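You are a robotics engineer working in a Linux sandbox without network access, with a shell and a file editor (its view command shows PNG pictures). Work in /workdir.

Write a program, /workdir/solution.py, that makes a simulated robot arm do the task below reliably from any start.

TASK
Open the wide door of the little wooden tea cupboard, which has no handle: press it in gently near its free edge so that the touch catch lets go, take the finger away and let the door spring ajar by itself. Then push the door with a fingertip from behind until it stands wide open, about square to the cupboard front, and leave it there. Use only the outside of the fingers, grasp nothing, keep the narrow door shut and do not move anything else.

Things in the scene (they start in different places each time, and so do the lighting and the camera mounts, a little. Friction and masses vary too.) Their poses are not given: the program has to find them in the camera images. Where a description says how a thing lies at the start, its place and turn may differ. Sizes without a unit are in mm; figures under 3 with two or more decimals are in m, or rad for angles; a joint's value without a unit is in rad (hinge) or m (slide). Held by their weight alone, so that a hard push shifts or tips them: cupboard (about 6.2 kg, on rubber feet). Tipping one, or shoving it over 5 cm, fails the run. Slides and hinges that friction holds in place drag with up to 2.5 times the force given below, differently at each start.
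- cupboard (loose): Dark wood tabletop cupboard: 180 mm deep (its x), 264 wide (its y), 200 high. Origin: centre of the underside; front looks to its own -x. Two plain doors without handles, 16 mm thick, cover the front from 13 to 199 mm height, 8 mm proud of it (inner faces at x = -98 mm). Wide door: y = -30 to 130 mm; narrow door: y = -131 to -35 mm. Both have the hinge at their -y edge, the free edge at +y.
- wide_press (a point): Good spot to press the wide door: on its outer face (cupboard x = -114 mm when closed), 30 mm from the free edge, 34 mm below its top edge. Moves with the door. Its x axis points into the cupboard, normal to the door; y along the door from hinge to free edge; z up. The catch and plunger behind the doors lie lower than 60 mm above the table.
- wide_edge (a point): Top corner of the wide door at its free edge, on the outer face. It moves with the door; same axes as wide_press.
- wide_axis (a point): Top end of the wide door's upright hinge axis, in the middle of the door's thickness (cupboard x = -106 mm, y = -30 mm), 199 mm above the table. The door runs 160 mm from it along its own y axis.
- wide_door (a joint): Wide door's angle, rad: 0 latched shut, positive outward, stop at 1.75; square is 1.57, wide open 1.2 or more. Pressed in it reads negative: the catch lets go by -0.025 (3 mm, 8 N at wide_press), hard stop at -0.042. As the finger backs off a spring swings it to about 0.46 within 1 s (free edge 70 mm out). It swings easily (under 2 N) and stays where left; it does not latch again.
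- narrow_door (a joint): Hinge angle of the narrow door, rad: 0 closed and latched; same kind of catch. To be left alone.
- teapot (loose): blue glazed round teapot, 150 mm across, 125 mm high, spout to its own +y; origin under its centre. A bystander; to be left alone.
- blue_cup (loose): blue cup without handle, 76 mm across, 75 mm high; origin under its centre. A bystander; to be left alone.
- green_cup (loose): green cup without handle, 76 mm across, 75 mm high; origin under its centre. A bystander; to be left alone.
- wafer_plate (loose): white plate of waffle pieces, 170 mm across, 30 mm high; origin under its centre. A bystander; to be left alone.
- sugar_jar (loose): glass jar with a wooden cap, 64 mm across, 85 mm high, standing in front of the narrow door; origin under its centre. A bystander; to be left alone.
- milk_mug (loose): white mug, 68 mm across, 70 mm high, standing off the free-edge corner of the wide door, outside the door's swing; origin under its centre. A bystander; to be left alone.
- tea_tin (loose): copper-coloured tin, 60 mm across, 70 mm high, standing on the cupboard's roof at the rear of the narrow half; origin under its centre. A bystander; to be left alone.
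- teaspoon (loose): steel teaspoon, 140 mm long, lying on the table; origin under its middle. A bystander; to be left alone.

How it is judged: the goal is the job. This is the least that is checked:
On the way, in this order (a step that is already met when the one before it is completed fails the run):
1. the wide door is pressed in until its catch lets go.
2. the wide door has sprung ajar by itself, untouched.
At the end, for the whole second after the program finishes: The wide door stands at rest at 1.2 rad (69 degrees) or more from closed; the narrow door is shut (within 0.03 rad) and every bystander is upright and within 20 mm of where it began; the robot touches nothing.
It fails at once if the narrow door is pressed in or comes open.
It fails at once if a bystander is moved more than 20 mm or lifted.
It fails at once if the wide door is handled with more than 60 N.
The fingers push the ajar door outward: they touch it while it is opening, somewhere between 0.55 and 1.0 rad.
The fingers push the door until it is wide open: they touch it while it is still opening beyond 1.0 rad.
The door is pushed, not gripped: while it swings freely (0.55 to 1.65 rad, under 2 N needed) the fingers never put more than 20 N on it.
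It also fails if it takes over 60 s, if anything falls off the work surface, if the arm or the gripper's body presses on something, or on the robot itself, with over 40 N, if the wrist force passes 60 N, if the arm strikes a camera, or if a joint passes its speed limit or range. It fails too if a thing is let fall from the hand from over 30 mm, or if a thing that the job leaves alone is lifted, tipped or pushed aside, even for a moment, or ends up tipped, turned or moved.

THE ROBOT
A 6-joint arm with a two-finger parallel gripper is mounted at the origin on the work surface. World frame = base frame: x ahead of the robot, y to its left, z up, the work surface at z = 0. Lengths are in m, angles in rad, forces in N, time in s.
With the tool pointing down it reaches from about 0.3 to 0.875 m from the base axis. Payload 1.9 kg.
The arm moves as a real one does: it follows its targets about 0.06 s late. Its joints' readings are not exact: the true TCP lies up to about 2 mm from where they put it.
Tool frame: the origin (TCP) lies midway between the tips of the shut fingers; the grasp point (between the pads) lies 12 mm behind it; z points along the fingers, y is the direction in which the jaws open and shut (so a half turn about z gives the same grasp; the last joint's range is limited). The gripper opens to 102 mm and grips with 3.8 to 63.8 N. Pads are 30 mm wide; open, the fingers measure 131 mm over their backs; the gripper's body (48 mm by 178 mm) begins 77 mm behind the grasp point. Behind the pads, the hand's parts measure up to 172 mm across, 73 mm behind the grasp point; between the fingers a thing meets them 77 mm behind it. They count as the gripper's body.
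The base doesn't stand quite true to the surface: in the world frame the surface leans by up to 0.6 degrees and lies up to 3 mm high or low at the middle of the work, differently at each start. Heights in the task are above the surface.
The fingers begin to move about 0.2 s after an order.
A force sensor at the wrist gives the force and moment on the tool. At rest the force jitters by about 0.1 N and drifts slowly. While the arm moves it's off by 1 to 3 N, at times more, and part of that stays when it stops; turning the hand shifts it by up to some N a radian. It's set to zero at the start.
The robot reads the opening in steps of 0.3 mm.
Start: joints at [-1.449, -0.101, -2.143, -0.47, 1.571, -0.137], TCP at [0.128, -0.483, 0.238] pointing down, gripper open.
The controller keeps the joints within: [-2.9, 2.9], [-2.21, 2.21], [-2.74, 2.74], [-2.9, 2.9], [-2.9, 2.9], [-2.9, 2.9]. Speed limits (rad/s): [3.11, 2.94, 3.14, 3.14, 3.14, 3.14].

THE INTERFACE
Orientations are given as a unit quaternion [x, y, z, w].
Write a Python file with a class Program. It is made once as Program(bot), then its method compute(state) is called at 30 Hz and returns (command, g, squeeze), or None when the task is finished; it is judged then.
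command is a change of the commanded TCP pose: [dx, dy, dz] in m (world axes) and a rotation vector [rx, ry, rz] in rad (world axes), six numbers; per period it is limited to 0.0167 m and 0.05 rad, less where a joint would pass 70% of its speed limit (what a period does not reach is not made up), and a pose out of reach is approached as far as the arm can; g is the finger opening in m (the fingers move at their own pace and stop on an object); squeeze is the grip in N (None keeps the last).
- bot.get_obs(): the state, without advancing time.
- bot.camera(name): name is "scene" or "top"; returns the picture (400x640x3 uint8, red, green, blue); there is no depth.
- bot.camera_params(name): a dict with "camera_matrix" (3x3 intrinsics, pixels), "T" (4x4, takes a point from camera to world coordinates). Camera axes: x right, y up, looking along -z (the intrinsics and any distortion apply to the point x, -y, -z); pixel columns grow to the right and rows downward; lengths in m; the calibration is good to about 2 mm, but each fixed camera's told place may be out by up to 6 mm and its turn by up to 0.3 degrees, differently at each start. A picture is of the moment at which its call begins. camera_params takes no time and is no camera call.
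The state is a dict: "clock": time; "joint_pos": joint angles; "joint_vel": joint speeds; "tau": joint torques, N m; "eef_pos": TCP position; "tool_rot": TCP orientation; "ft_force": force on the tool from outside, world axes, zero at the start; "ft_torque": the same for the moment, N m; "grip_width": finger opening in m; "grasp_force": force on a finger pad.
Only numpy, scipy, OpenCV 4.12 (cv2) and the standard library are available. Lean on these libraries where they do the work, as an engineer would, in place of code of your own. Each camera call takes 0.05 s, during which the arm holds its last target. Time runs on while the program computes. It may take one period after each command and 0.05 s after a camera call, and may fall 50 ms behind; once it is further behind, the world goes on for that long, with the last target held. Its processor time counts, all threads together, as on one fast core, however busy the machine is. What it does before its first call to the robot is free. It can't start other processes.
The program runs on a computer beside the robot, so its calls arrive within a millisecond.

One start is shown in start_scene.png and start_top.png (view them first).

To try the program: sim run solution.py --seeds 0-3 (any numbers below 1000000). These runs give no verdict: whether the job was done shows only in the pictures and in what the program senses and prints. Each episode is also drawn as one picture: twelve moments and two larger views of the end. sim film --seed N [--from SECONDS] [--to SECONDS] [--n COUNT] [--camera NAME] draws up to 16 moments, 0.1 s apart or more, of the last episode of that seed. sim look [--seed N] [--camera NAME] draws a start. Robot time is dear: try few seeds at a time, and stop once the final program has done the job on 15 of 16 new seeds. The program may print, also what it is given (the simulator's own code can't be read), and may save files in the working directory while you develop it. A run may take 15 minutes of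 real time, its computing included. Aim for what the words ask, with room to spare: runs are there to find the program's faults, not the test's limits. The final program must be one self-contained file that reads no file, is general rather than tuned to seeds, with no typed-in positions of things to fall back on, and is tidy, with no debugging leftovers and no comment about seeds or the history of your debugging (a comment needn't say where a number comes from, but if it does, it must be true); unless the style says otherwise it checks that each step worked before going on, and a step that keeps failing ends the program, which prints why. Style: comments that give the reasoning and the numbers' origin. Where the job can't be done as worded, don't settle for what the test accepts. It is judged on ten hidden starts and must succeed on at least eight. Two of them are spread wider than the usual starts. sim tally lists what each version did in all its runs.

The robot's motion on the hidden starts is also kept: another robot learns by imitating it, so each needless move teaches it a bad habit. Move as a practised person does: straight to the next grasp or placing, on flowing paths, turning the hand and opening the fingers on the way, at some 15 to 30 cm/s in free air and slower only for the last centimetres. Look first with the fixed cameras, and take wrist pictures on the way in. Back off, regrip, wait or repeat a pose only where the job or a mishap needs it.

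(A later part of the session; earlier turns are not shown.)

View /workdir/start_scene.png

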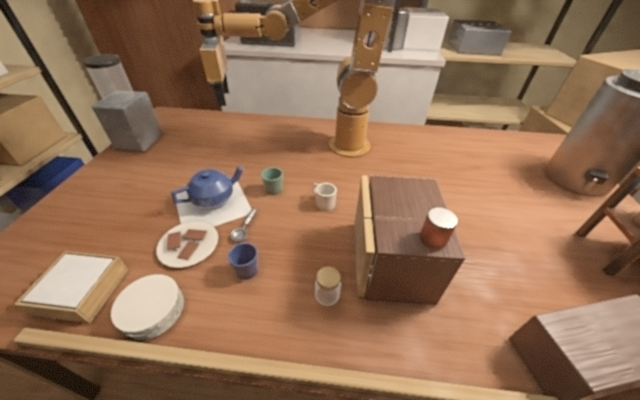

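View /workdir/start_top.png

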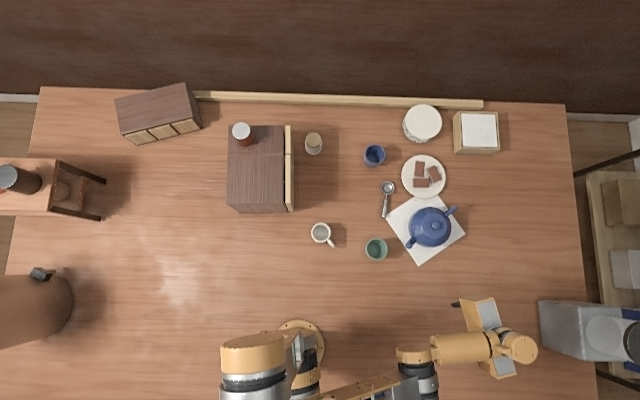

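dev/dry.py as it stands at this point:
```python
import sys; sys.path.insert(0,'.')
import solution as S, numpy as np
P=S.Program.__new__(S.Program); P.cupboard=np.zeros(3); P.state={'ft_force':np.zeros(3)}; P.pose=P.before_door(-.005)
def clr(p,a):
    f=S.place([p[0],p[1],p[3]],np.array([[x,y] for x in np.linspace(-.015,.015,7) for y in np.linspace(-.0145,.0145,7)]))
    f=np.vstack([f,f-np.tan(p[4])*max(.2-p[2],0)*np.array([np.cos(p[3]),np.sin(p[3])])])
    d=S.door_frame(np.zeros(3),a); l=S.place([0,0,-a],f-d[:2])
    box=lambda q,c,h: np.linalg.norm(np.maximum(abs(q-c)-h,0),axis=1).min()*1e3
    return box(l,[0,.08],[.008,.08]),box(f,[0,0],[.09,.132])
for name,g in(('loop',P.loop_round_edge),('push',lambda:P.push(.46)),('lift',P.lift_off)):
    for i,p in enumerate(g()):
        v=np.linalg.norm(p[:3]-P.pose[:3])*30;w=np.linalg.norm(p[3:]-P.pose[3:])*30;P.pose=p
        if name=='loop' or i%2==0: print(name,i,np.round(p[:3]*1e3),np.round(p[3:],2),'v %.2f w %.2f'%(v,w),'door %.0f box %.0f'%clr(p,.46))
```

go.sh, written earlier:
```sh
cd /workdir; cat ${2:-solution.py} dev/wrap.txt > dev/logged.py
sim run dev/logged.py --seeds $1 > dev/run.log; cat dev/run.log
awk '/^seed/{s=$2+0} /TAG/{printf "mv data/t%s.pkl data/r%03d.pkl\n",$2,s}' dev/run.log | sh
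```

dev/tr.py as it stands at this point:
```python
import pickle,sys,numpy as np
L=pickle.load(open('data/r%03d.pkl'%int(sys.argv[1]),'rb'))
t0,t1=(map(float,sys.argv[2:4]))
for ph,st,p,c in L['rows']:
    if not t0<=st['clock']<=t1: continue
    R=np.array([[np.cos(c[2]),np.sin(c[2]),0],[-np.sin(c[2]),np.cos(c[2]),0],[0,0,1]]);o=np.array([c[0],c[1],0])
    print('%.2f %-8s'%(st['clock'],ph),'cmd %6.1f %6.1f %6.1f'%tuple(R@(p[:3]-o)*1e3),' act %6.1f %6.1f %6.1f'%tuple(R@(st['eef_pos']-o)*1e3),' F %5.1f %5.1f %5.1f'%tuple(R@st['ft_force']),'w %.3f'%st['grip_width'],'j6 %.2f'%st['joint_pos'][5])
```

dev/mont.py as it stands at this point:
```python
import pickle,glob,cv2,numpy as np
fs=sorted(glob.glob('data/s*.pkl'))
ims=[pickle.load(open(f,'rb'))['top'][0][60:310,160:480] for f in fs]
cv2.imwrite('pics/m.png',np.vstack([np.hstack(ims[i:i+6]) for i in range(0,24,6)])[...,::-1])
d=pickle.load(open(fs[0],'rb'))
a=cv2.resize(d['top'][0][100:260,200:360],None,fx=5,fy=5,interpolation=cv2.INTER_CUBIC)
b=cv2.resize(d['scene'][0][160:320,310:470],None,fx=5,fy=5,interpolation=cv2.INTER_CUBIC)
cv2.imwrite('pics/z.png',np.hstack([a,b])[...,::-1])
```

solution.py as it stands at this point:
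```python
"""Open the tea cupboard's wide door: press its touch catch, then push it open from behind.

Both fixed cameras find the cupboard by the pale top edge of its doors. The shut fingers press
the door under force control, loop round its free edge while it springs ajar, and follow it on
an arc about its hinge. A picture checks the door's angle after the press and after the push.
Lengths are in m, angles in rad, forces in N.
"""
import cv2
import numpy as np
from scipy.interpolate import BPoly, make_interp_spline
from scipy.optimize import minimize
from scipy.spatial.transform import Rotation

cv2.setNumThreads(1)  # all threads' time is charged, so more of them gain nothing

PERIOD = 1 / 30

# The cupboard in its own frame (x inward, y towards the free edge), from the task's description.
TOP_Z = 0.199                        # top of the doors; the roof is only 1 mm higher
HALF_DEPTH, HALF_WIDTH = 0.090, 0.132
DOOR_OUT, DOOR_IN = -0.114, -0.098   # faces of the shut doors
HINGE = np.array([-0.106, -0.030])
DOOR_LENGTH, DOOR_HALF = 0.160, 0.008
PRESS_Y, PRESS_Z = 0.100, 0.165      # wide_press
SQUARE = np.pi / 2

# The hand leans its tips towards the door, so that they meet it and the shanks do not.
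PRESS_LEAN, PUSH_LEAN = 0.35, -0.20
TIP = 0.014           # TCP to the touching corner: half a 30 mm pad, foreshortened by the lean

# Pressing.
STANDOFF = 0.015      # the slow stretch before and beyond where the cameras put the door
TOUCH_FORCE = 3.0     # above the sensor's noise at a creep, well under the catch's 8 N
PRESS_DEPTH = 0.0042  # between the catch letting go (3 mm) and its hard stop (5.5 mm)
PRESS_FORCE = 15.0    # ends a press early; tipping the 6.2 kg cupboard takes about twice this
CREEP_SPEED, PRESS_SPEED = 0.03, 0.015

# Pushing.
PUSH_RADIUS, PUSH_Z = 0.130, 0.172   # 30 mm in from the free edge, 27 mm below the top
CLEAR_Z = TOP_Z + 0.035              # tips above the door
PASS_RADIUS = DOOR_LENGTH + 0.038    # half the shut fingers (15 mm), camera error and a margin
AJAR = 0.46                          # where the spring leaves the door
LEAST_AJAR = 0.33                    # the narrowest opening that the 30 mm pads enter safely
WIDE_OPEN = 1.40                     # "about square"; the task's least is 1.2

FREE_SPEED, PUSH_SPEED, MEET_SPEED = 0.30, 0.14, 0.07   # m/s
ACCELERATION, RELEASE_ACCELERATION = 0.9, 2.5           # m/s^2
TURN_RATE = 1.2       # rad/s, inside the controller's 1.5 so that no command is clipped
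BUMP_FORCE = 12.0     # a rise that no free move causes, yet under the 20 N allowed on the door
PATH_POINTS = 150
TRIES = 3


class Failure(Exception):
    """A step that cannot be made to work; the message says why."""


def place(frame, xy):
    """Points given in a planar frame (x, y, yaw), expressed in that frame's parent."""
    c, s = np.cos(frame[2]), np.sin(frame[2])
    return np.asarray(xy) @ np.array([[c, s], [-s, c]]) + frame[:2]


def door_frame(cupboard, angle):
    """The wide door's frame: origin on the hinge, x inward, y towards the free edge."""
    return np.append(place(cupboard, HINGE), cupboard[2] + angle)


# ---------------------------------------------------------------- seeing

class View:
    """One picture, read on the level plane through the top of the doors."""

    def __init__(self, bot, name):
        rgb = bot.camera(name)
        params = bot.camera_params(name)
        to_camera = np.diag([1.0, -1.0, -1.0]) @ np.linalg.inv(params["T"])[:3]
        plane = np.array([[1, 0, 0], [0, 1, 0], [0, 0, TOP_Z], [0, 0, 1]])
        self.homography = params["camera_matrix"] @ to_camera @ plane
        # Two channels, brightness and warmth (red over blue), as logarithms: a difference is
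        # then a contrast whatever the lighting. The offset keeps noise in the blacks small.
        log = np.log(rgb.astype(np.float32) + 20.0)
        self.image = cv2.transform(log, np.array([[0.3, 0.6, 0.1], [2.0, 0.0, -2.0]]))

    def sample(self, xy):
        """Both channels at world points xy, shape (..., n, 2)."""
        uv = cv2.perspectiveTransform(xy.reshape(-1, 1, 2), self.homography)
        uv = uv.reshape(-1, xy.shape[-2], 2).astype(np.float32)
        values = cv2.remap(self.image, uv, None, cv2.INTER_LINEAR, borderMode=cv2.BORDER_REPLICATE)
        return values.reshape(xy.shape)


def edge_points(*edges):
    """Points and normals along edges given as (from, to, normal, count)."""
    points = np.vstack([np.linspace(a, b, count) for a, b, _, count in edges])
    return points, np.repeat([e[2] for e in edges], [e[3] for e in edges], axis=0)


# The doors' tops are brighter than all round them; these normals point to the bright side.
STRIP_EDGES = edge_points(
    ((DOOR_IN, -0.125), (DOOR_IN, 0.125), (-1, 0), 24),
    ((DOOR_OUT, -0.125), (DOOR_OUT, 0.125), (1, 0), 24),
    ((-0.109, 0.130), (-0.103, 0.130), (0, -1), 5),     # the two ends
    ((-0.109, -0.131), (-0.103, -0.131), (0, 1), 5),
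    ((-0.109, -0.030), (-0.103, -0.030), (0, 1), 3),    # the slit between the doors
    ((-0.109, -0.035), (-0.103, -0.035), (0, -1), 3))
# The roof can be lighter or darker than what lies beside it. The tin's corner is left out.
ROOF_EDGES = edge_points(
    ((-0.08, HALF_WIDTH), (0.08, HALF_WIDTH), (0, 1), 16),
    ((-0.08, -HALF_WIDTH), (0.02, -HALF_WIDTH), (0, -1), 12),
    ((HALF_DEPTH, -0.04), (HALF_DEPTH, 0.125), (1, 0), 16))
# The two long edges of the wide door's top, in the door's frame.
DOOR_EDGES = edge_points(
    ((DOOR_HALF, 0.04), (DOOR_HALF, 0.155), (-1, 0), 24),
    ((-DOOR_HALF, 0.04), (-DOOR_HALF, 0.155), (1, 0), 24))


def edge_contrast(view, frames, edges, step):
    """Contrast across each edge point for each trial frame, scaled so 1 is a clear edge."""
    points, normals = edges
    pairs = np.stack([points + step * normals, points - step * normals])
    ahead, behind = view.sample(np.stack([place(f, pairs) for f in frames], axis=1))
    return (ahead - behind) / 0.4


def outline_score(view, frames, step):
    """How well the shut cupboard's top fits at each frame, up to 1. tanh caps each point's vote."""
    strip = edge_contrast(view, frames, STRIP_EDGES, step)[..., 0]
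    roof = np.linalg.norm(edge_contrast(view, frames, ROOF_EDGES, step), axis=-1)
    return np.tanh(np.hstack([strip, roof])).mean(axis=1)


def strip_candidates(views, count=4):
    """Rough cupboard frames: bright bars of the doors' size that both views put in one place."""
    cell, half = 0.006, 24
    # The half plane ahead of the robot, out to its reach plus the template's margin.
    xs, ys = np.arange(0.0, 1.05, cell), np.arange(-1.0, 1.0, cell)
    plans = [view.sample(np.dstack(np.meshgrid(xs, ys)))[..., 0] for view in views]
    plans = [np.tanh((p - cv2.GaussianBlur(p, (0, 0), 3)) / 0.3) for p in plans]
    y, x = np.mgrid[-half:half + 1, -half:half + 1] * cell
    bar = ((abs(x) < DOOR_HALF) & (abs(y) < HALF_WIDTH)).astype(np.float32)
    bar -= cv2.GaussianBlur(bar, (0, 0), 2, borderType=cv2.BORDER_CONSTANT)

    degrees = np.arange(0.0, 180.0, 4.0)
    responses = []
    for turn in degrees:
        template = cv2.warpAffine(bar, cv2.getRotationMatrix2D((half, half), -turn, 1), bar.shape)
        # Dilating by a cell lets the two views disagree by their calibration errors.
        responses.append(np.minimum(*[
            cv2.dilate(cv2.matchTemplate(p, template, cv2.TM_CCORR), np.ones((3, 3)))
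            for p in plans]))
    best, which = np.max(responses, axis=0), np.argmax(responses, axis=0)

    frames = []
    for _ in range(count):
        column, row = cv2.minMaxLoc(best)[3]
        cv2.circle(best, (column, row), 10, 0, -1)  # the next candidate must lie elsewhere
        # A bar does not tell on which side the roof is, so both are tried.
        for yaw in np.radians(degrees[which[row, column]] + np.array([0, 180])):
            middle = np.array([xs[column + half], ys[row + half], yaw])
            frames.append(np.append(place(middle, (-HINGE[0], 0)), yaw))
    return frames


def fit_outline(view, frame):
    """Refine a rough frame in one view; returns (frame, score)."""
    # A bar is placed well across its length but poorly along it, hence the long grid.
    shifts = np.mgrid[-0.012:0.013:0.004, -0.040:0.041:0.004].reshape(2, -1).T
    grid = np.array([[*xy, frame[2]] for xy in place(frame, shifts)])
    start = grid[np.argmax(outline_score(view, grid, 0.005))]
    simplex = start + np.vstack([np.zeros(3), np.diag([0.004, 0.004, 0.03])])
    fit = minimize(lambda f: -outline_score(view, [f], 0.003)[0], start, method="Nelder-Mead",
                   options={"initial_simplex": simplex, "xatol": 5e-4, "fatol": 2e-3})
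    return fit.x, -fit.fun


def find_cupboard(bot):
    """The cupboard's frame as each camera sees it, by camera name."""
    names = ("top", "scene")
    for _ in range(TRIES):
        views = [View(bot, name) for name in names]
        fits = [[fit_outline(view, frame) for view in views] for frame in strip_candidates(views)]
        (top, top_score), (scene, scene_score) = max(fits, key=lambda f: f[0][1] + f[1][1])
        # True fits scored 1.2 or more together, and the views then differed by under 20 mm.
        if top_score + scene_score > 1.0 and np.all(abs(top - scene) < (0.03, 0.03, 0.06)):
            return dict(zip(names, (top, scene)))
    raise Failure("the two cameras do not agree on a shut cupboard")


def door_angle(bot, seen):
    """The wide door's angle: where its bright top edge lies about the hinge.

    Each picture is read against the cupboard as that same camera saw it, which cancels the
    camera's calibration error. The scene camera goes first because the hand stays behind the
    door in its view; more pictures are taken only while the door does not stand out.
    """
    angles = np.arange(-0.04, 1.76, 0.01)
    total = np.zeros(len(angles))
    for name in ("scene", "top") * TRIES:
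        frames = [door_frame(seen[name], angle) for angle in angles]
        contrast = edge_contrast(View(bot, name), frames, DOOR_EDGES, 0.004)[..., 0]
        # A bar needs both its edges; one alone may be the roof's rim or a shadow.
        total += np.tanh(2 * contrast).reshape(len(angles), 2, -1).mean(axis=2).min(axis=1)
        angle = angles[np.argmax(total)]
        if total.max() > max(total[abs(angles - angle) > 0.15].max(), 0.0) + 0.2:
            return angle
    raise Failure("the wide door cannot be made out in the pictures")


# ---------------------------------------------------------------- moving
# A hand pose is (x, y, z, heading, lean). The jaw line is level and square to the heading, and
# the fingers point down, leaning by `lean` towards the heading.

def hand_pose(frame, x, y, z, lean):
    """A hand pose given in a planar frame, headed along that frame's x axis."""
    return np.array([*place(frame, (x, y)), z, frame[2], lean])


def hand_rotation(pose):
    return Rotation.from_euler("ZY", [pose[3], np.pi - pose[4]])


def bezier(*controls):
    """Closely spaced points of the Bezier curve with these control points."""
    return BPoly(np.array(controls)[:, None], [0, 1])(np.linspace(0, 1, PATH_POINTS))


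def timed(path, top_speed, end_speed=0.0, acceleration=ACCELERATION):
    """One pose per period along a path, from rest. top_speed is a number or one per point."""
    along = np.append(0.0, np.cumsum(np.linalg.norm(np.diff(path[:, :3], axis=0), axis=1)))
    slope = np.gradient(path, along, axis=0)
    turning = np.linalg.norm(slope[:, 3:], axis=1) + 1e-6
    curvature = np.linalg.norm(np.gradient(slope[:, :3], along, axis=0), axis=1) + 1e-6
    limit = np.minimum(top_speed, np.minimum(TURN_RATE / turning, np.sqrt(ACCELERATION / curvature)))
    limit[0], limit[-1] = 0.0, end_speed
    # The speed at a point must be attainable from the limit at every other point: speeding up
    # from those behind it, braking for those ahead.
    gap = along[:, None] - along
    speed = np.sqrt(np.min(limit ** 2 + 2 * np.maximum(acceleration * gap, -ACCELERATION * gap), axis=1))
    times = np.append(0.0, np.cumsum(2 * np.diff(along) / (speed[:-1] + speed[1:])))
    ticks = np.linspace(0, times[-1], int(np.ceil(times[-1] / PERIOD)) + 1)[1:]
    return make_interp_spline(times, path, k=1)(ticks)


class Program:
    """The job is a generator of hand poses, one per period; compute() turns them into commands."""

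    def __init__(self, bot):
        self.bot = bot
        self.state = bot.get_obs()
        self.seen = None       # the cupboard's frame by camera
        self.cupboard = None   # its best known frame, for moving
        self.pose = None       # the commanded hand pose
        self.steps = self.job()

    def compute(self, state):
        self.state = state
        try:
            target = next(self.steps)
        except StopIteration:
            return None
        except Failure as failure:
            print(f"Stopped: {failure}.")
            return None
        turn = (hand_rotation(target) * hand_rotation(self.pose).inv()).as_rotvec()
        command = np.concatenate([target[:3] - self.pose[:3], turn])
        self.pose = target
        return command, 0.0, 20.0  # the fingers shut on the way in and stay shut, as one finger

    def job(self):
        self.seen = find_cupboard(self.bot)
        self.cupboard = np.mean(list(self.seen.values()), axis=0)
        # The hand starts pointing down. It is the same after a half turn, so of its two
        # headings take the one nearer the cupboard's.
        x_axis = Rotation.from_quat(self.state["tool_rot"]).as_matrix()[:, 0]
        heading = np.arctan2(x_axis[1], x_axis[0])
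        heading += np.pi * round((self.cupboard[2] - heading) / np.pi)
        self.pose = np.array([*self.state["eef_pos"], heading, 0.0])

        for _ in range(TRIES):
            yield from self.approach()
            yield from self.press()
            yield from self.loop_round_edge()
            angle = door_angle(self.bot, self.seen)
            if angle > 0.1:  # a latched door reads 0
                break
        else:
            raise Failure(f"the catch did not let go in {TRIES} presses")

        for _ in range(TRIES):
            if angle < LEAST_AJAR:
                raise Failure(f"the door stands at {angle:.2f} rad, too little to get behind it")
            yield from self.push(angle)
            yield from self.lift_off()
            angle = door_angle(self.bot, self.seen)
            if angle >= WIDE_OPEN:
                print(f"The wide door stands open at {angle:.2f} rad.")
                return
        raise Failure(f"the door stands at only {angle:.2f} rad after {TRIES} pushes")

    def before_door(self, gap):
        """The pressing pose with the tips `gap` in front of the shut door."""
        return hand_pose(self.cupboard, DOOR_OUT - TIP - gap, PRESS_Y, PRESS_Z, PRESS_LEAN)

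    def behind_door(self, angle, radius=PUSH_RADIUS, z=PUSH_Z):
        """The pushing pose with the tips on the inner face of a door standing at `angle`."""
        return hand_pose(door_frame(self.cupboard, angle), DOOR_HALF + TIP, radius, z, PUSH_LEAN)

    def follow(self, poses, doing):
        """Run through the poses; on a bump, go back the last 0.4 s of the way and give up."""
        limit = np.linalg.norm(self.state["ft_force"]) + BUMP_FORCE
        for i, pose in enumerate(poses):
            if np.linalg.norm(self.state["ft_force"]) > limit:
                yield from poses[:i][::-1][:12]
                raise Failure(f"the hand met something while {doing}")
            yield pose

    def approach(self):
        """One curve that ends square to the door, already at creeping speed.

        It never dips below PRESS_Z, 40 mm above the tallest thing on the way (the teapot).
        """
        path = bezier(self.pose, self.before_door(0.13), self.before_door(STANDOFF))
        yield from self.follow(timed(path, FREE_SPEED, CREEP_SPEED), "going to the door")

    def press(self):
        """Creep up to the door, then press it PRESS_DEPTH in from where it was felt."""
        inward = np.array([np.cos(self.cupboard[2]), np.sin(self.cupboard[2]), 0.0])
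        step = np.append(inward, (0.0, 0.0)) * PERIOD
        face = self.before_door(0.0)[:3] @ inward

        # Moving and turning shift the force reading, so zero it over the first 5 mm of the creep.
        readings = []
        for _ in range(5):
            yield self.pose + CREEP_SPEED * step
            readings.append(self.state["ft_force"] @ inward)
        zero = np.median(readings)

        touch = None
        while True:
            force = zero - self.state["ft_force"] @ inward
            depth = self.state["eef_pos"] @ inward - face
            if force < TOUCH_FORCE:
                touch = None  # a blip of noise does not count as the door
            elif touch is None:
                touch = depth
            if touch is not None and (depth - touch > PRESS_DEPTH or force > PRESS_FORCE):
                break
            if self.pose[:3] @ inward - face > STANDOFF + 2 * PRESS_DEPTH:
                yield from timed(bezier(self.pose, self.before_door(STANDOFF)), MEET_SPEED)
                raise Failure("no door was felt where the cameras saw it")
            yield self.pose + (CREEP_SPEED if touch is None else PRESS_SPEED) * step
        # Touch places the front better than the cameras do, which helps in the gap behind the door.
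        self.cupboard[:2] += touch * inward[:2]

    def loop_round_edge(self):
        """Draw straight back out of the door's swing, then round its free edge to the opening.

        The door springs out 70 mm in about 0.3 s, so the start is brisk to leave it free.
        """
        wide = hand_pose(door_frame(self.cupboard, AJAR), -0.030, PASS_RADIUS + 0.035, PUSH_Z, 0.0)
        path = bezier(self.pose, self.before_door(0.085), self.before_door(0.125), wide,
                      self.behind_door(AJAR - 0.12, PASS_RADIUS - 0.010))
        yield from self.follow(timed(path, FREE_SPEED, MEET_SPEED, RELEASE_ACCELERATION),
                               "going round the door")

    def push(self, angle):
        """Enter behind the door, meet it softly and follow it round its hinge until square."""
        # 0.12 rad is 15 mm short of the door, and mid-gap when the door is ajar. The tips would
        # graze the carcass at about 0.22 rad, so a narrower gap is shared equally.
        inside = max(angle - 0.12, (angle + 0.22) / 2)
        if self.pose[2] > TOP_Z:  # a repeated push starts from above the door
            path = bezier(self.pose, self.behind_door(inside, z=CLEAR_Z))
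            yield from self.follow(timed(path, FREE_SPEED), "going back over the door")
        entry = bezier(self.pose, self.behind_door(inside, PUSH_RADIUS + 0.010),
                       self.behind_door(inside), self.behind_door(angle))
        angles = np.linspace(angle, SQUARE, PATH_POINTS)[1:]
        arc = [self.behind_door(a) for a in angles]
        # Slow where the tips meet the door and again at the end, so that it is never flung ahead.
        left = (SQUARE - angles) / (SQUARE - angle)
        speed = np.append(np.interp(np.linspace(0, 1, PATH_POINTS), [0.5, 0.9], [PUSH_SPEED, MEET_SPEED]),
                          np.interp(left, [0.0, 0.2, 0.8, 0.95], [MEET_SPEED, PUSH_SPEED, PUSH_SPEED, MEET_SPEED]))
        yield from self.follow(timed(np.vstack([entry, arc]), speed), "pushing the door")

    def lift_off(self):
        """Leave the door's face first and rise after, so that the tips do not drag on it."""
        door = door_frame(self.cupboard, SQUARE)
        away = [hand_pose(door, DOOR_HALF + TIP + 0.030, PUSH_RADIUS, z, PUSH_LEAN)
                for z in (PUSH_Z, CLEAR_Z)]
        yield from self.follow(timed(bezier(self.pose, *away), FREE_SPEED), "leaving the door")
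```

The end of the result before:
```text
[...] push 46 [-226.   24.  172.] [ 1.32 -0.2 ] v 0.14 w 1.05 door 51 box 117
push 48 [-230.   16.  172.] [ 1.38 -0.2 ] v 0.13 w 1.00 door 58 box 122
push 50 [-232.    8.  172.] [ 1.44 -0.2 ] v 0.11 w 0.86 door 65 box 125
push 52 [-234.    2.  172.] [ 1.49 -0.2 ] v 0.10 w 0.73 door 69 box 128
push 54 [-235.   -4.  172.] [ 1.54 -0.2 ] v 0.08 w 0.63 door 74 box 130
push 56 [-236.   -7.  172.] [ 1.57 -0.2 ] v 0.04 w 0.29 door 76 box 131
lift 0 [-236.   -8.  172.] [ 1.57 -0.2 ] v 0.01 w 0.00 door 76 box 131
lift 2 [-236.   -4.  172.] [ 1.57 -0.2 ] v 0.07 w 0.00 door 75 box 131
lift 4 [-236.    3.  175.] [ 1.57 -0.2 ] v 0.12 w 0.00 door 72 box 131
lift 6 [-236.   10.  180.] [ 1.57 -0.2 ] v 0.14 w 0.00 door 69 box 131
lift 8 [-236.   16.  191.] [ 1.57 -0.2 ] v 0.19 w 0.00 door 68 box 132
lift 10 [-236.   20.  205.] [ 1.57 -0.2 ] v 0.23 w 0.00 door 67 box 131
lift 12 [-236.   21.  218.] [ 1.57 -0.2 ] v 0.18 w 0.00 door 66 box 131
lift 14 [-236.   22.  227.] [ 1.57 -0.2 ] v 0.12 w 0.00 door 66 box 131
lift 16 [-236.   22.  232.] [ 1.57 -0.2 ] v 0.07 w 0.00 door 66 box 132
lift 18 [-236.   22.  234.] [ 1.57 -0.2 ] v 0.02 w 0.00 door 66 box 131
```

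```bash
cd /workdir; cat > dev/an.py <<'E'
import sys,pickle,glob; sys.path.insert(0,'.')
import solution as S, numpy as np, cv2
class B:
    def __init__(s,p): s.p=p
    def camera(s,n): return s.p[2]
    def camera_params(s,n): return s.p[3]
T=[]
for k in map(int,sys.argv[1:]):
    L=pickle.load(open('data/r%03d.pkl'%k,'rb')); R=L['rows']; c0=R[0][3]; c1=R[-1][3]
    n=np.array([np.cos(c0[2]),np.sin(c0[2]),0]); touch=(c1-c0)[:2]@n[:2]
    face=S.place(c1,[S.DOOR_OUT-S.TIP,0])@n[:2]
    pr=[r for r in R if r[0] in('press','loop_rou')]
    depth=max(r[1]['eef_pos']@n for r in pr)-face
    F=lambda ph:max(np.linalg.norm(r[1]['ft_force']) for r in R if r[0]==ph)
    out=''
    for p in L['pics'][2:]:
        A=np.arange(-.04,1.76,.01); v=S.View(B(p),p[0])
        c=S.edge_contrast(v,[S.door_frame(L['seen'][p[0]],a) for a in A],S.DOOR_EDGES,.004)[...,0]
        t=np.tanh(2*c).reshape(len(A),2,-1).mean(2).min(1); a=A[t.argmax()]
        out+=' %s %.2f(%.2f/%.2f)'%(p[0][0],a,t.max(),t[abs(A-a)>.15].max())
    print(k,np.round(c0,2),'touch %.1f depth %.1f Fn %.1f'%(touch*1e3,depth*1e3,max(-r[1]['ft_force']@n for r in pr)),'Fapp %.1f Fpush %.1f'%(F('approach'),F('push')),'j3 %.2f j6 %.2f'%(min(r[1]['joint_pos'][2] for r in R),max(r[1]['joint_pos'][5] for r in R)),out)
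    sc=[p for p in L['pics'] if p[0]=='scene']; uv=cv2.perspectiveTransform(S.place(c0,[[[-.13,0.]]]),S.View(B(sc[0]),'').homography)[0,0].astype(int)
    a,b=sc[0][2],sc[-1][2]; d=np.clip(cv2.absdiff(cv2.GaussianBlur(a,(0,0),1),cv2.GaussianBlur(b,(0,0),1))*4.,0,255).astype(np.uint8)
    T.append(np.hstack([b[110:330,140:480],d[110:330,140:480]]))
while len(T)%2: T.append(T[0]*0)
cv2.imwrite('pics/m.png',np.vstack([np.hstack(T[i:i+2]) for i in range(0,len(T),2)])[...,::-1])
E
sh dev/go.sh 6,12,17,21; python3 dev/an.py 6 12 17 21; python3 dev/tr.py 12 2.5 4.6
```

View /workdir/pics/m.png

```text
seed 6: ran (8.66 s, 0.23 s of it while the program computed)
  peaks (forces smoothed over 0.04 s; joint_speed as a share of its limit): {'wrist_N': 8.42, 'joint_speed': 0.53}
  printed:
    The wide door stands open at 1.57 rad.
    TAG 44077
seed 12: ran (8.47 s, 0.17 s of it while the program computed)
  peaks (forces smoothed over 0.04 s; joint_speed as a share of its limit): {'wrist_N': 10.74, 'joint_speed': 0.45}
  printed:
    The wide door stands open at 1.61 rad.
    TAG 95002
seed 17: ran (8.12 s, 0.16 s of it while the program computed)
  peaks (forces smoothed over 0.04 s; joint_speed as a share of its limit): {'wrist_N': 8.84, 'joint_speed': 0.43}
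  printed:
    The wide door stands open at 1.55 rad.
    TAG 34511
seed 21: ran (8.7 s, 0.17 s of it while the program computed)
  peaks (forces smoothed over 0.04 s; joint_speed as a share of its limit): {'wrist_N': 11.39, 'joint_speed': 0.44}
  printed:
    The wide door stands open at 1.54 rad.
    TAG 13493
seed 6 drawn, picture: /workdir/pics/film_31_6.png
seed 12 drawn, picture: /workdir/pics/film_31_12.png
seed 17 drawn, picture: /workdir/pics/film_31_17.png
seed 21 drawn, picture: /workdir/pics/film_31_21.png
4 run
6 [0.55 0.14 1.94] touch -1.6 depth 5.0 Fn 8.6 Fapp 4.5 Fpush 5.0 j3 -2.49 j6 0.87  s 0.45(0.80/0.07) s 1.57(0.63/0.08) t 0.93(0.21/0.13) s 1.57(0.63/0.06)
12 [0.63 0.12 1.04] touch -4.8 depth 4.6 Fn 8.3 Fapp 4.2 Fpush 4.1 j3 -2.54 j6 1.93  s 0.49(0.84/0.05) s 1.61(0.52/0.27) t 1.58(0.89/0.16) s 1.61(0.51/0.27)
17 [ 0.58 -0.01  1.34] touch -3.4 depth 4.8 Fn 7.9 Fapp 5.1 Fpush 4.0 j3 -2.57 j6 1.23  s 0.46(0.50/0.22) s 1.55(0.97/0.26) t 1.57(0.57/0.12) s 1.55(0.97/0.26)
21 [0.58 0.24 1.45] touch -5.6 depth 4.9 Fn 8.1 Fapp 4.2 Fpush 6.0 j3 -2.49 j6 1.64  s 0.41(0.51/0.04) s 1.54(0.79/0.09) t 1.60(0.41/0.11) s 1.54(0.79/0.08)
2.50 approach cmd -160.2  100.1  165.3  act -180.6  102.0  165.9  F  -1.3  -2.1  -0.5 w 0.000 j6 1.79
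2.53 approach cmd -154.8  100.1  165.2  act -172.2  102.1  164.9  F   0.6  -0.8   0.4 w 0.000 j6 1.81
2.57 approach cmd -150.4  100.0  165.1  act -164.8  102.3  164.1  F   1.3   0.7   0.5 w 0.000 j6 1.83
2.60 approach cmd -147.0  100.0  165.0  act -158.4  102.5  163.4  F   1.3   0.4  -0.7 w 0.000 j6 1.85
2.63 approach cmd -144.5  100.0  165.0  act -153.0  102.7  163.0  F   1.9   1.0  -0.6 w 0.000 j6 1.87
2.67 approach cmd -143.0  100.0  165.0  act -148.8  102.7  162.9  F   1.9   0.7  -0.4 w 0.000 j6 1.88
2.70 press    cmd -142.0  100.0  165.0  act -145.6  102.6  163.0  F   1.8   1.1  -1.2 w 0.000 j6 1.88
2.73 press    cmd -141.0  100.0  165.0  act -143.4  102.3  163.3  F   1.0   0.5   0.0 w 0.000 j6 1.89
2.77 press    cmd -140.0  100.0  165.0  act -142.1  101.9  163.8  F   0.2   0.6  -0.5 w 0.000 j6 1.89
2.80 press    cmd -139.0  100.0  165.0  act -141.4  101.3  164.5  F   0.1   0.5  -1.0 w 0.000 j6 1.90
2.83 press    cmd -138.0  100.0  165.0  act -140.9  100.7  165.3  F   0.3   0.4  -0.3 w 0.000 j6 1.90
2.87 press    cmd -137.0  100.0  165.0  act -140.3  100.1  166.0  F   0.4   0.9  -0.7 w 0.000 j6 1.90
2.90 press    cmd -136.0  100.0  165.0  act -139.7   99.6  166.6  F  -0.2   0.1   0.3 w 0.000 j6 1.90
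2.93 press    cmd -135.0  100.0  165.0  act -138.9   99.2  166.9  F  -0.7   0.2   0.1 w 0.000 j6 1.91
2.97 press    cmd -134.0  100.0  165.0  act -138.0   99.1  166.9  F  -0.2   0.2  -0.4 w 0.000 j6 1.91
3.00 press    cmd -133.0  100.0  165.0  act -137.0   99.0  166.9  F   0.1   0.2  -0.2 w 0.000 j6 1.91
3.03 press    cmd -132.0  100.0  165.0  act -135.9   99.1  166.7  F  -0.1   0.0  -0.6 w 0.000 j6 1.91
3.07 press    cmd -131.0  100.0  165.0  act -134.8   99.2  166.4  F  -0.2   0.3  -0.1 w 0.000 j6 1.91
3.10 press    cmd -130.0  100.0  165.0  act -133.7   99.3  166.2  F  -0.1   0.0  -0.5 w 0.000 j6 1.92
3.13 press    cmd -129.5  100.0  165.0  act -132.8   99.3  166.0  F  -4.1   1.1   2.7 w 0.000 j6 1.92
3.17 press    cmd -129.0  100.0  165.0  act -131.8   99.3  165.9  F  -4.7   2.6   3.9 w 0.000 j6 1.92
3.20 press    cmd -128.5  100.0  165.0  act -131.0   99.3  165.9  F  -7.1   2.8   5.4 w 0.000 j6 1.92
3.23 press    cmd -128.0  100.0  165.0  act -130.3   99.3  165.8  F  -7.2   3.3   5.3 w 0.000 j6 1.92
3.27 press    cmd -127.5  100.0  165.0  act -129.8   99.3  165.8  F  -7.2   3.6   5.3 w 0.000 j6 1.93
3.30 press    cmd -127.0  100.0  165.0  act -129.3   99.3  165.8  F  -7.7   4.1   5.6 w 0.000 j6 1.93
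3.33 press    cmd -126.5  100.0  165.0  act -128.9   99.3  165.8  F  -7.7   4.4   5.7 w 0.000 j6 1.93
3.37 loop_rou cmd -123.6  100.0  165.0  act -123.7   99.3  165.8  F  -8.3   4.6   5.8 w 0.000 j6 1.93
3.40 loop_rou cmd -127.3  100.0  165.0  act -123.4   99.3  165.8  F  -7.5   4.1   6.3 w 0.000 j6 1.93
3.43 loop_rou cmd -134.1  100.0  165.0  act -123.4   99.3  165.8  F  -3.9   3.2   3.4 w 0.000 j6 1.93
3.47 loop_rou cmd -143.5  100.1  165.0  act -124.4   99.4  165.8  F   1.0  -0.5   1.4 w 0.000 j6 1.92
3.50 loop_rou cmd -153.5  100.2  165.0  act -127.8  100.0  165.1  F   1.7   1.0   1.5 w 0.000 j6 1.91
3.53 loop_rou cmd -163.4  100.5  165.1  act -134.2  100.9  164.1  F   2.9   1.2   0.1 w 0.000 j6 1.89
3.57 loop_rou cmd -173.3  101.0  165.1  act -143.1  101.7  163.2  F   1.8   1.5   0.2 w 0.000 j6 1.87
3.60 loop_rou cmd -183.2  101.9  165.2  act -153.4  102.0  163.0  F   0.6   1.0  -1.5 w 0.000 j6 1.85
3.63 loop_rou cmd -192.6  103.1  165.3  act -164.1  102.1  163.5  F  -1.9  -1.1   0.6 w 0.000 j6 1.82
3.67 loop_rou cmd -200.8  104.8  165.5  act -174.8  102.1  164.3  F  -0.4  -0.7   1.8 w 0.000 j6 1.79
3.70 loop_rou cmd -207.9  107.0  165.8  act -185.3  102.4  165.1  F  -0.9  -1.5   2.1 w 0.000 j6 1.77
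3.73 loop_rou cmd -213.8  109.6  166.0  act -195.2  103.1  165.8  F  -2.9   0.2   0.0 w 0.000 j6 1.74
3.77 loop_rou cmd -218.4  112.5  166.4  act -204.0  104.3  166.5  F  -4.2   0.1   1.6 w 0.000 j6 1.71
3.80 loop_rou cmd -221.6  115.7  166.7  act -211.5  106.0  167.3  F  -2.5   0.8   0.3 w 0.000 j6 1.68
3.83 loop_rou cmd -223.7  119.0  167.1  act -217.6  108.2  168.0  F  -1.1   1.5  -0.7 w 0.000 j6 1.66
3.87 loop_rou cmd -224.8  122.5  167.5  act -222.2  110.7  168.8  F  -1.3   0.7  -0.9 w 0.000 j6 1.64
3.90 loop_rou cmd -224.9  126.2  167.9  act -225.4  113.7  169.4  F  -0.4   0.8  -1.6 w 0.000 j6 1.63
3.93 loop_rou cmd -224.0  130.1  168.4  act -227.4  117.1  169.8  F   0.1   1.0  -0.1 w 0.000 j6 1.61
3.97 loop_rou cmd -222.0  134.0  168.8  act -228.3  120.8  170.0  F  -0.4  -1.1   0.2 w 0.000 j6 1.60
4.00 loop_rou cmd -219.1  137.8  169.3  act -228.1  124.7  170.2  F   1.1  -0.5   2.0 w 0.000 j6 1.60
4.03 loop_rou cmd -215.2  141.4  169.7  act -226.9  128.6  170.6  F   0.8   1.3   1.8 w 0.000 j6 1.59
4.07 loop_rou cmd -210.3  144.9  170.2  act -224.5  132.4  171.1  F   0.7   2.3   1.2 w 0.000 j6 1.59
4.10 loop_rou cmd -204.3  148.1  170.6  act -221.0  136.2  171.8  F   0.9   1.8   1.4 w 0.000 j6 1.60
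4.13 loop_rou cmd -197.0  151.0  171.0  act -216.6  139.9  172.4  F  -0.9   2.0  -0.4 w 0.000 j6 1.61
4.17 loop_rou cmd -188.2  153.4  171.4  act -211.2  143.3  173.2  F  -1.1   2.0   0.2 w 0.000 j6 1.62
4.20 loop_rou cmd -179.6  154.8  171.6  act -204.7  146.5  174.0  F  -0.2   2.9  -0.7 w 0.000 j6 1.65
4.23 loop_rou cmd -171.9  155.5  171.8  act -196.8  149.3  174.8  F   1.7   1.9  -0.5 w 0.000 j6 1.67
4.27 loop_rou cmd -165.1  155.7  171.9  act -187.6  151.8  175.5  F   0.9   3.3  -0.4 w 0.000 j6 1.70
4.30 loop_rou cmd -159.3  155.5  172.0  act -177.8  153.9  175.7  F   2.4   2.8   0.8 w 0.000 j6 1.73
4.33 loop_rou cmd -154.6  155.2  172.0  act -168.7  155.5  175.3  F   3.7   2.6  -2.0 w 0.000 j6 1.76
4.37 loop_rou cmd -150.8  154.9  172.0  act -161.0  156.6  174.5  F   3.0   1.7  -0.7 w 0.000 j6 1.79
4.40 loop_rou cmd -148.0  154.6  172.0  act -154.9  157.0  173.5  F   1.8   1.3  -1.3 w 0.000 j6 1.81
4.43 push     cmd -147.8  153.9  172.0  act -150.2  157.0  172.6  F   2.0   0.7  -0.7 w 0.000 j6 1.83
4.52 push     cmd -147.5  152.7  172.0  act -144.8  156.2  171.1  F   1.7   0.3  -0.1 w 0.000 j6 1.86
4.55 push     cmd -146.9  150.3  172.0  act -145.3  155.8  170.9  F   0.6   1.0  -0.5 w 0.000 j6 1.86
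4.58 push     cmd -146.0  147.0  172.0  act -146.2  154.8  171.2  F  -0.1   0.9  -0.1 w 0.000 j6 1.86
```

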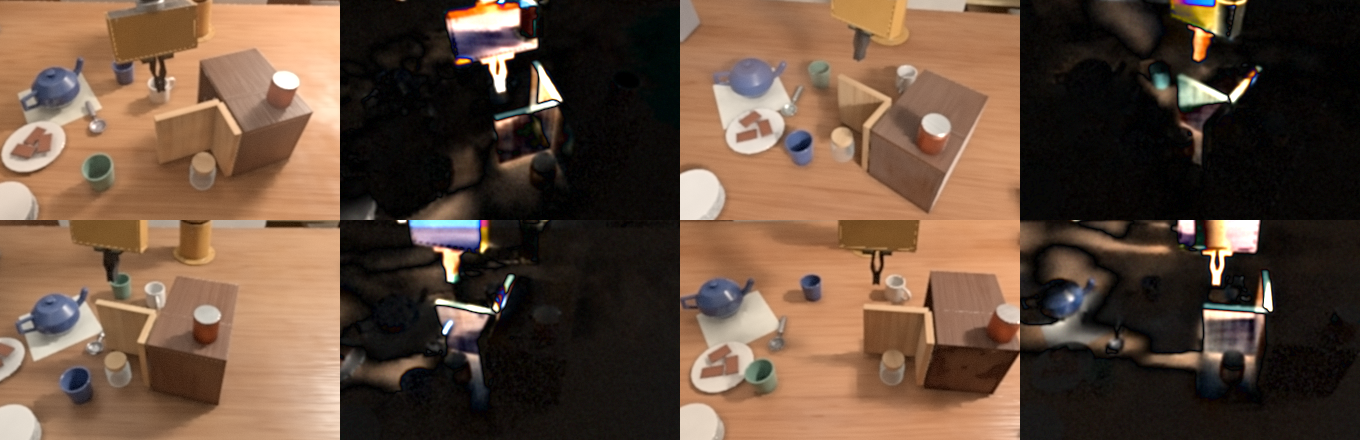

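```bash
cd /workdir; python3 - <<'E'
s=open('solution.py').read()
s=s.replace("self.behind_door(AJAR - 0.12, PASS_RADIUS - 0.010))","self.behind_door(LEAST_AJAR, PASS_RADIUS))")
s=s.replace("PASS_RADIUS = DOOR_LENGTH + 0.038    # half","PASS_RADIUS = DOOR_LENGTH + 0.030    # half").replace("PASS_RADIUS + 0.035, PUSH_Z","PASS_RADIUS + 0.045, PUSH_Z")
s=s.replace("LEAST_AJAR = 0.33 ","LEAST_AJAR = 0.30 ").replace("the 30 mm pads enter safely","the 30 mm pads can enter")
open('solution.py','w').write(s)
# fault injection: first press too shallow, first push stops short
f=s+'''
_Q=Program
class Program(_Q):
    n=0;m=0
    def press(s):
        global PRESS_DEPTH
        keep=PRESS_DEPTH
        if s.n==0: PRESS_DEPTH=-1
        s.n+=1
        yield from super().press()
        PRESS_DEPTH=keep
    def push(s,a):
        global SQUARE
        SQUARE=1.0 if s.m==0 else np.pi/2
        s.m+=1; print("push from",a,"presses",s.n)
        yield from super().push(a)
'''
open('dev/fault.py','w').write(f)
E
python3 dev/dry.py | sed -n 14,46p; sh dev/go.sh 3 dev/fault.py; python3 dev/an.py 3
```

```text
loop 13 [-221.  115.  167.] [0.1  0.26] v 0.14 w 0.83 door 21 box 114
loop 14 [-223.  119.  167.] [0.12 0.24] v 0.12 w 0.88 door 23 box 116
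loop 15 [-224.  122.  167.] [0.14 0.22] v 0.11 w 0.93 door 23 box 117
loop 16 [-225.  126.  168.] [0.17 0.19] v 0.11 w 0.99 door 24 box 117
loop 17 [-224.  129.  168.] [0.19 0.17] v 0.12 w 1.06 door 24 box 117
loop 18 [-222.  133.  169.] [0.21 0.14] v 0.13 w 1.14 door 24 box 115
loop 19 [-220.  137.  169.] [0.24 0.11] v 0.15 w 1.17 door 24 box 112
loop 20 [-216.  141.  170.] [0.26 0.08] v 0.16 w 1.17 door 25 box 108
loop 21 [-211.  145.  170.] [0.28 0.04] v 0.18 w 1.17 door 27 box 103
loop 22 [-205.  149.  170.] [0.3  0.01] v 0.21 w 1.17 door 27 box 97
loop 23 [-198.  152.  171.] [ 0.31 -0.03] v 0.24 w 1.17 door 27 box 89
loop 24 [-189.  155.  171.] [ 0.33 -0.06] v 0.27 w 1.13 door 28 box 80
loop 25 [-180.  157.  172.] [ 0.33 -0.1 ] v 0.28 w 1.00 door 27 box 71
loop 26 [-172.  158.  172.] [ 0.33 -0.12] v 0.25 w 0.80 door 25 box 62
loop 27 [-164.  159.  172.] [ 0.33 -0.14] v 0.22 w 0.66 door 23 box 55
loop 28 [-158.  159.  172.] [ 0.32 -0.16] v 0.20 w 0.54 door 24 box 49
loop 29 [-152.  159.  172.] [ 0.32 -0.18] v 0.17 w 0.45 door 25 box 43
loop 30 [-148.  159.  172.] [ 0.31 -0.19] v 0.14 w 0.37 door 26 box 39
loop 31 [-144.  158.  172.] [ 0.3  -0.19] v 0.11 w 0.29 door 28 box 35
loop 32 [-141.  158.  172.] [ 0.3 -0.2] v 0.08 w 0.22 door 29 box 33
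push 0 [-141.  157.  172.] [ 0.3 -0.2] v 0.02 w 0.02 door 29 box 32
push 2 [-140.  154.  172.] [ 0.3 -0.2] v 0.07 w 0.06 door 27 box 30
push 4 [-139.  146.  172.] [ 0.31 -0.2 ] v 0.13 w 0.10 door 24 box 26
push 6 [-137.  137.  172.] [ 0.32 -0.2 ] v 0.14 w 0.11 door 21 box 23
push 8 [-135.  128.  172.] [ 0.33 -0.2 ] v 0.14 w 0.13 door 19 box 21
push 10 [-134.  119.  172.] [ 0.34 -0.2 ] v 0.14 w 0.17 door 16 box 20
push 12 [-133.  109.  172.] [ 0.35 -0.2 ] v 0.14 w 0.28 door 13 box 19
push 14 [-135.  102.  172.] [ 0.38 -0.2 ] v 0.10 w 0.47 door 9 box 20
push 16 [-139.   98.  172.] [ 0.42 -0.2 ] v 0.08 w 0.59 door 4 box 24
push 18 [-143.   96.  172.] [ 0.45 -0.2 ] v 0.07 w 0.53 door 0 box 28
push 20 [-148.   95.  172.] [ 0.49 -0.2 ] v 0.07 w 0.53 door 0 box 33
push 22 [-152.   94.  172.] [ 0.53 -0.2 ] v 0.07 w 0.54 door 0 box 37
push 24 [-157.   91.  172.] [ 0.57 -0.2 ] v 0.09 w 0.65 door 0 box 42
seed 3: ran (4.3 s, 0.23 s of it while the program computed)
  peaks (forces smoothed over 0.04 s; joint_speed as a share of its limit): {'wrist_N': 1.06, 'joint_speed': 0.23}
  printed:
    Stopped: no door was felt where the cameras saw it.
    TAG 00136
seed 3 drawn, picture: /workdir/pics/film_32_3.png
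1 run
Traceback (most recent call last):
  File "/workdir/dev/an.py", line 21, in <module>
    print(k,np.round(c0,2),'touch %.1f depth %.1f Fn %.1f'%(touch*1e3,depth*1e3,max(-r[1]['ft_force']@n for r in pr)),'Fapp %.1f Fpush %.1f'%(F('approach'),F('push')),'j3 %.2f j6 %.2f'%(min(r[1]['joint_pos'][2] for r in R),max(r[1]['joint_pos'][5] for r in R)),out)
                                                                                                                                                            ~^^^^^^^^
  File "/workdir/dev/an.py", line 14, in <lambda>
    F=lambda ph:max(np.linalg.norm(r[1]['ft_force']) for r in R if r[0]==ph)
                ~~~^^^^^^^^^^^^^^^^^^^^^^^^^^^^^^^^^^^^^^^^^^^^^^^^^^^^^^^^^
ValueError: max() iterable argument is empty
```

```bash
cd /workdir; sed -i 's/PRESS_DEPTH=-1/PRESS_DEPTH=0.0002/' dev/fault.py; sh dev/go.sh 3 dev/fault.py; python3 dev/an.py 3
```

```text
seed 3: ran (13.03 s, 0.23 s of it while the program computed)
  peaks (forces smoothed over 0.04 s; joint_speed as a share of its limit): {'wrist_N': 9.76, 'joint_speed': 0.44}
  printed:
    push from 0.46000000000000013 presses 2
    push from 1.0300000000000002 presses 2
    The wide door stands open at 1.57 rad.
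    TAG 00136
seed 3 drawn, picture: /workdir/pics/film_33_3.png
1 run
3 [0.56 0.12 1.52] touch 0.3 depth 4.8 Fn 9.0 Fapp 4.2 Fpush 5.1 j3 -2.57 j6 1.28  s 0.01(0.92/0.14) s 0.46(0.91/0.16) s 1.03(0.65/0.03) s 1.57(0.86/0.12) t 1.66(0.32/0.21) s 1.58(0.86/0.12)
```

```bash
cd /workdir; cat > dev/stress.py <<'E'
import sys,pickle,glob; sys.path.insert(0,'.')
import solution as S, numpy as np, cv2
from scipy.spatial.transform import Rotation as R
rng=np.random.default_rng(0)
class B:
    def __init__(s,d): s.d=d
    def camera(s,n): return s.d[n][0]
    def camera_params(s,n): return s.d[n][1]
bad=0;n=0;mar=[];sc=[]
for f in sorted(glob.glob('data/s*.pkl')):
    d=pickle.load(open(f,'rb')); ref=np.mean(list(S.find_cupboard(B(d)).values()),0)
    for k in range(8):
        e={}
        for c in('top','scene'):
            im,p=d[c]; T=p['T'].copy()
            if k:
                u=rng.normal(size=(2,3)); u/=np.linalg.norm(u,axis=1)[:,None]
                T[:3,3]+=u[0]*.004; T[:3,:3]=R.from_rotvec(u[1]*.003).as_matrix()@T[:3,:3]
                im=np.clip(im*rng.uniform(.55,1.3)*rng.uniform(.92,1.08,3)+rng.normal(0,3,im.shape),0,255).astype(np.uint8)
            e[c]=(im,dict(p,T=T))
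        vs=[S.View(B(e),c) for c in('top','scene')]
        fits=[[S.fit_outline(v,fr) for v in vs] for fr in S.strip_candidates(vs)]
        good=[x[0][1]+x[1][1] for x in fits if abs(x[0][0][2]-ref[2])<.3 and np.hypot(*(x[0][0]-ref)[:2])<.1]
        oth=[x[0][1]+x[1][1] for x in fits if not(abs(x[0][0][2]-ref[2])<.3 and np.hypot(*(x[0][0]-ref)[:2])<.1)]
        mar.append(max(good,default=0)-max(oth)); sc.append(max(good,default=0))
        try: err=np.mean(list(S.find_cupboard(B(e)).values()),0)-ref
        except S.Failure: err=np.ones(3)
        n+=1
        if np.hypot(*err[:2])>.012 or abs(err[2])>.03: bad+=1; print(f,k,err.round(3),mar[-1],sc[-1])
print(bad,n,np.sort(mar)[:10].round(2),np.sort(sc)[:10].round(2))
E
python3 dev/stress.py; awk 'length>100{print FILENAME": "FNR}' solution.py
```

```text
0 192 [0.16 0.17 0.17 0.18 0.19 0.19 0.21 0.22 0.23 0.23] [1.19 1.19 1.21 1.21 1.21 1.22 1.22 1.22 1.22 1.23]
solution.py: 234
solution.py: 239
solution.py: 381
solution.py: 382
```

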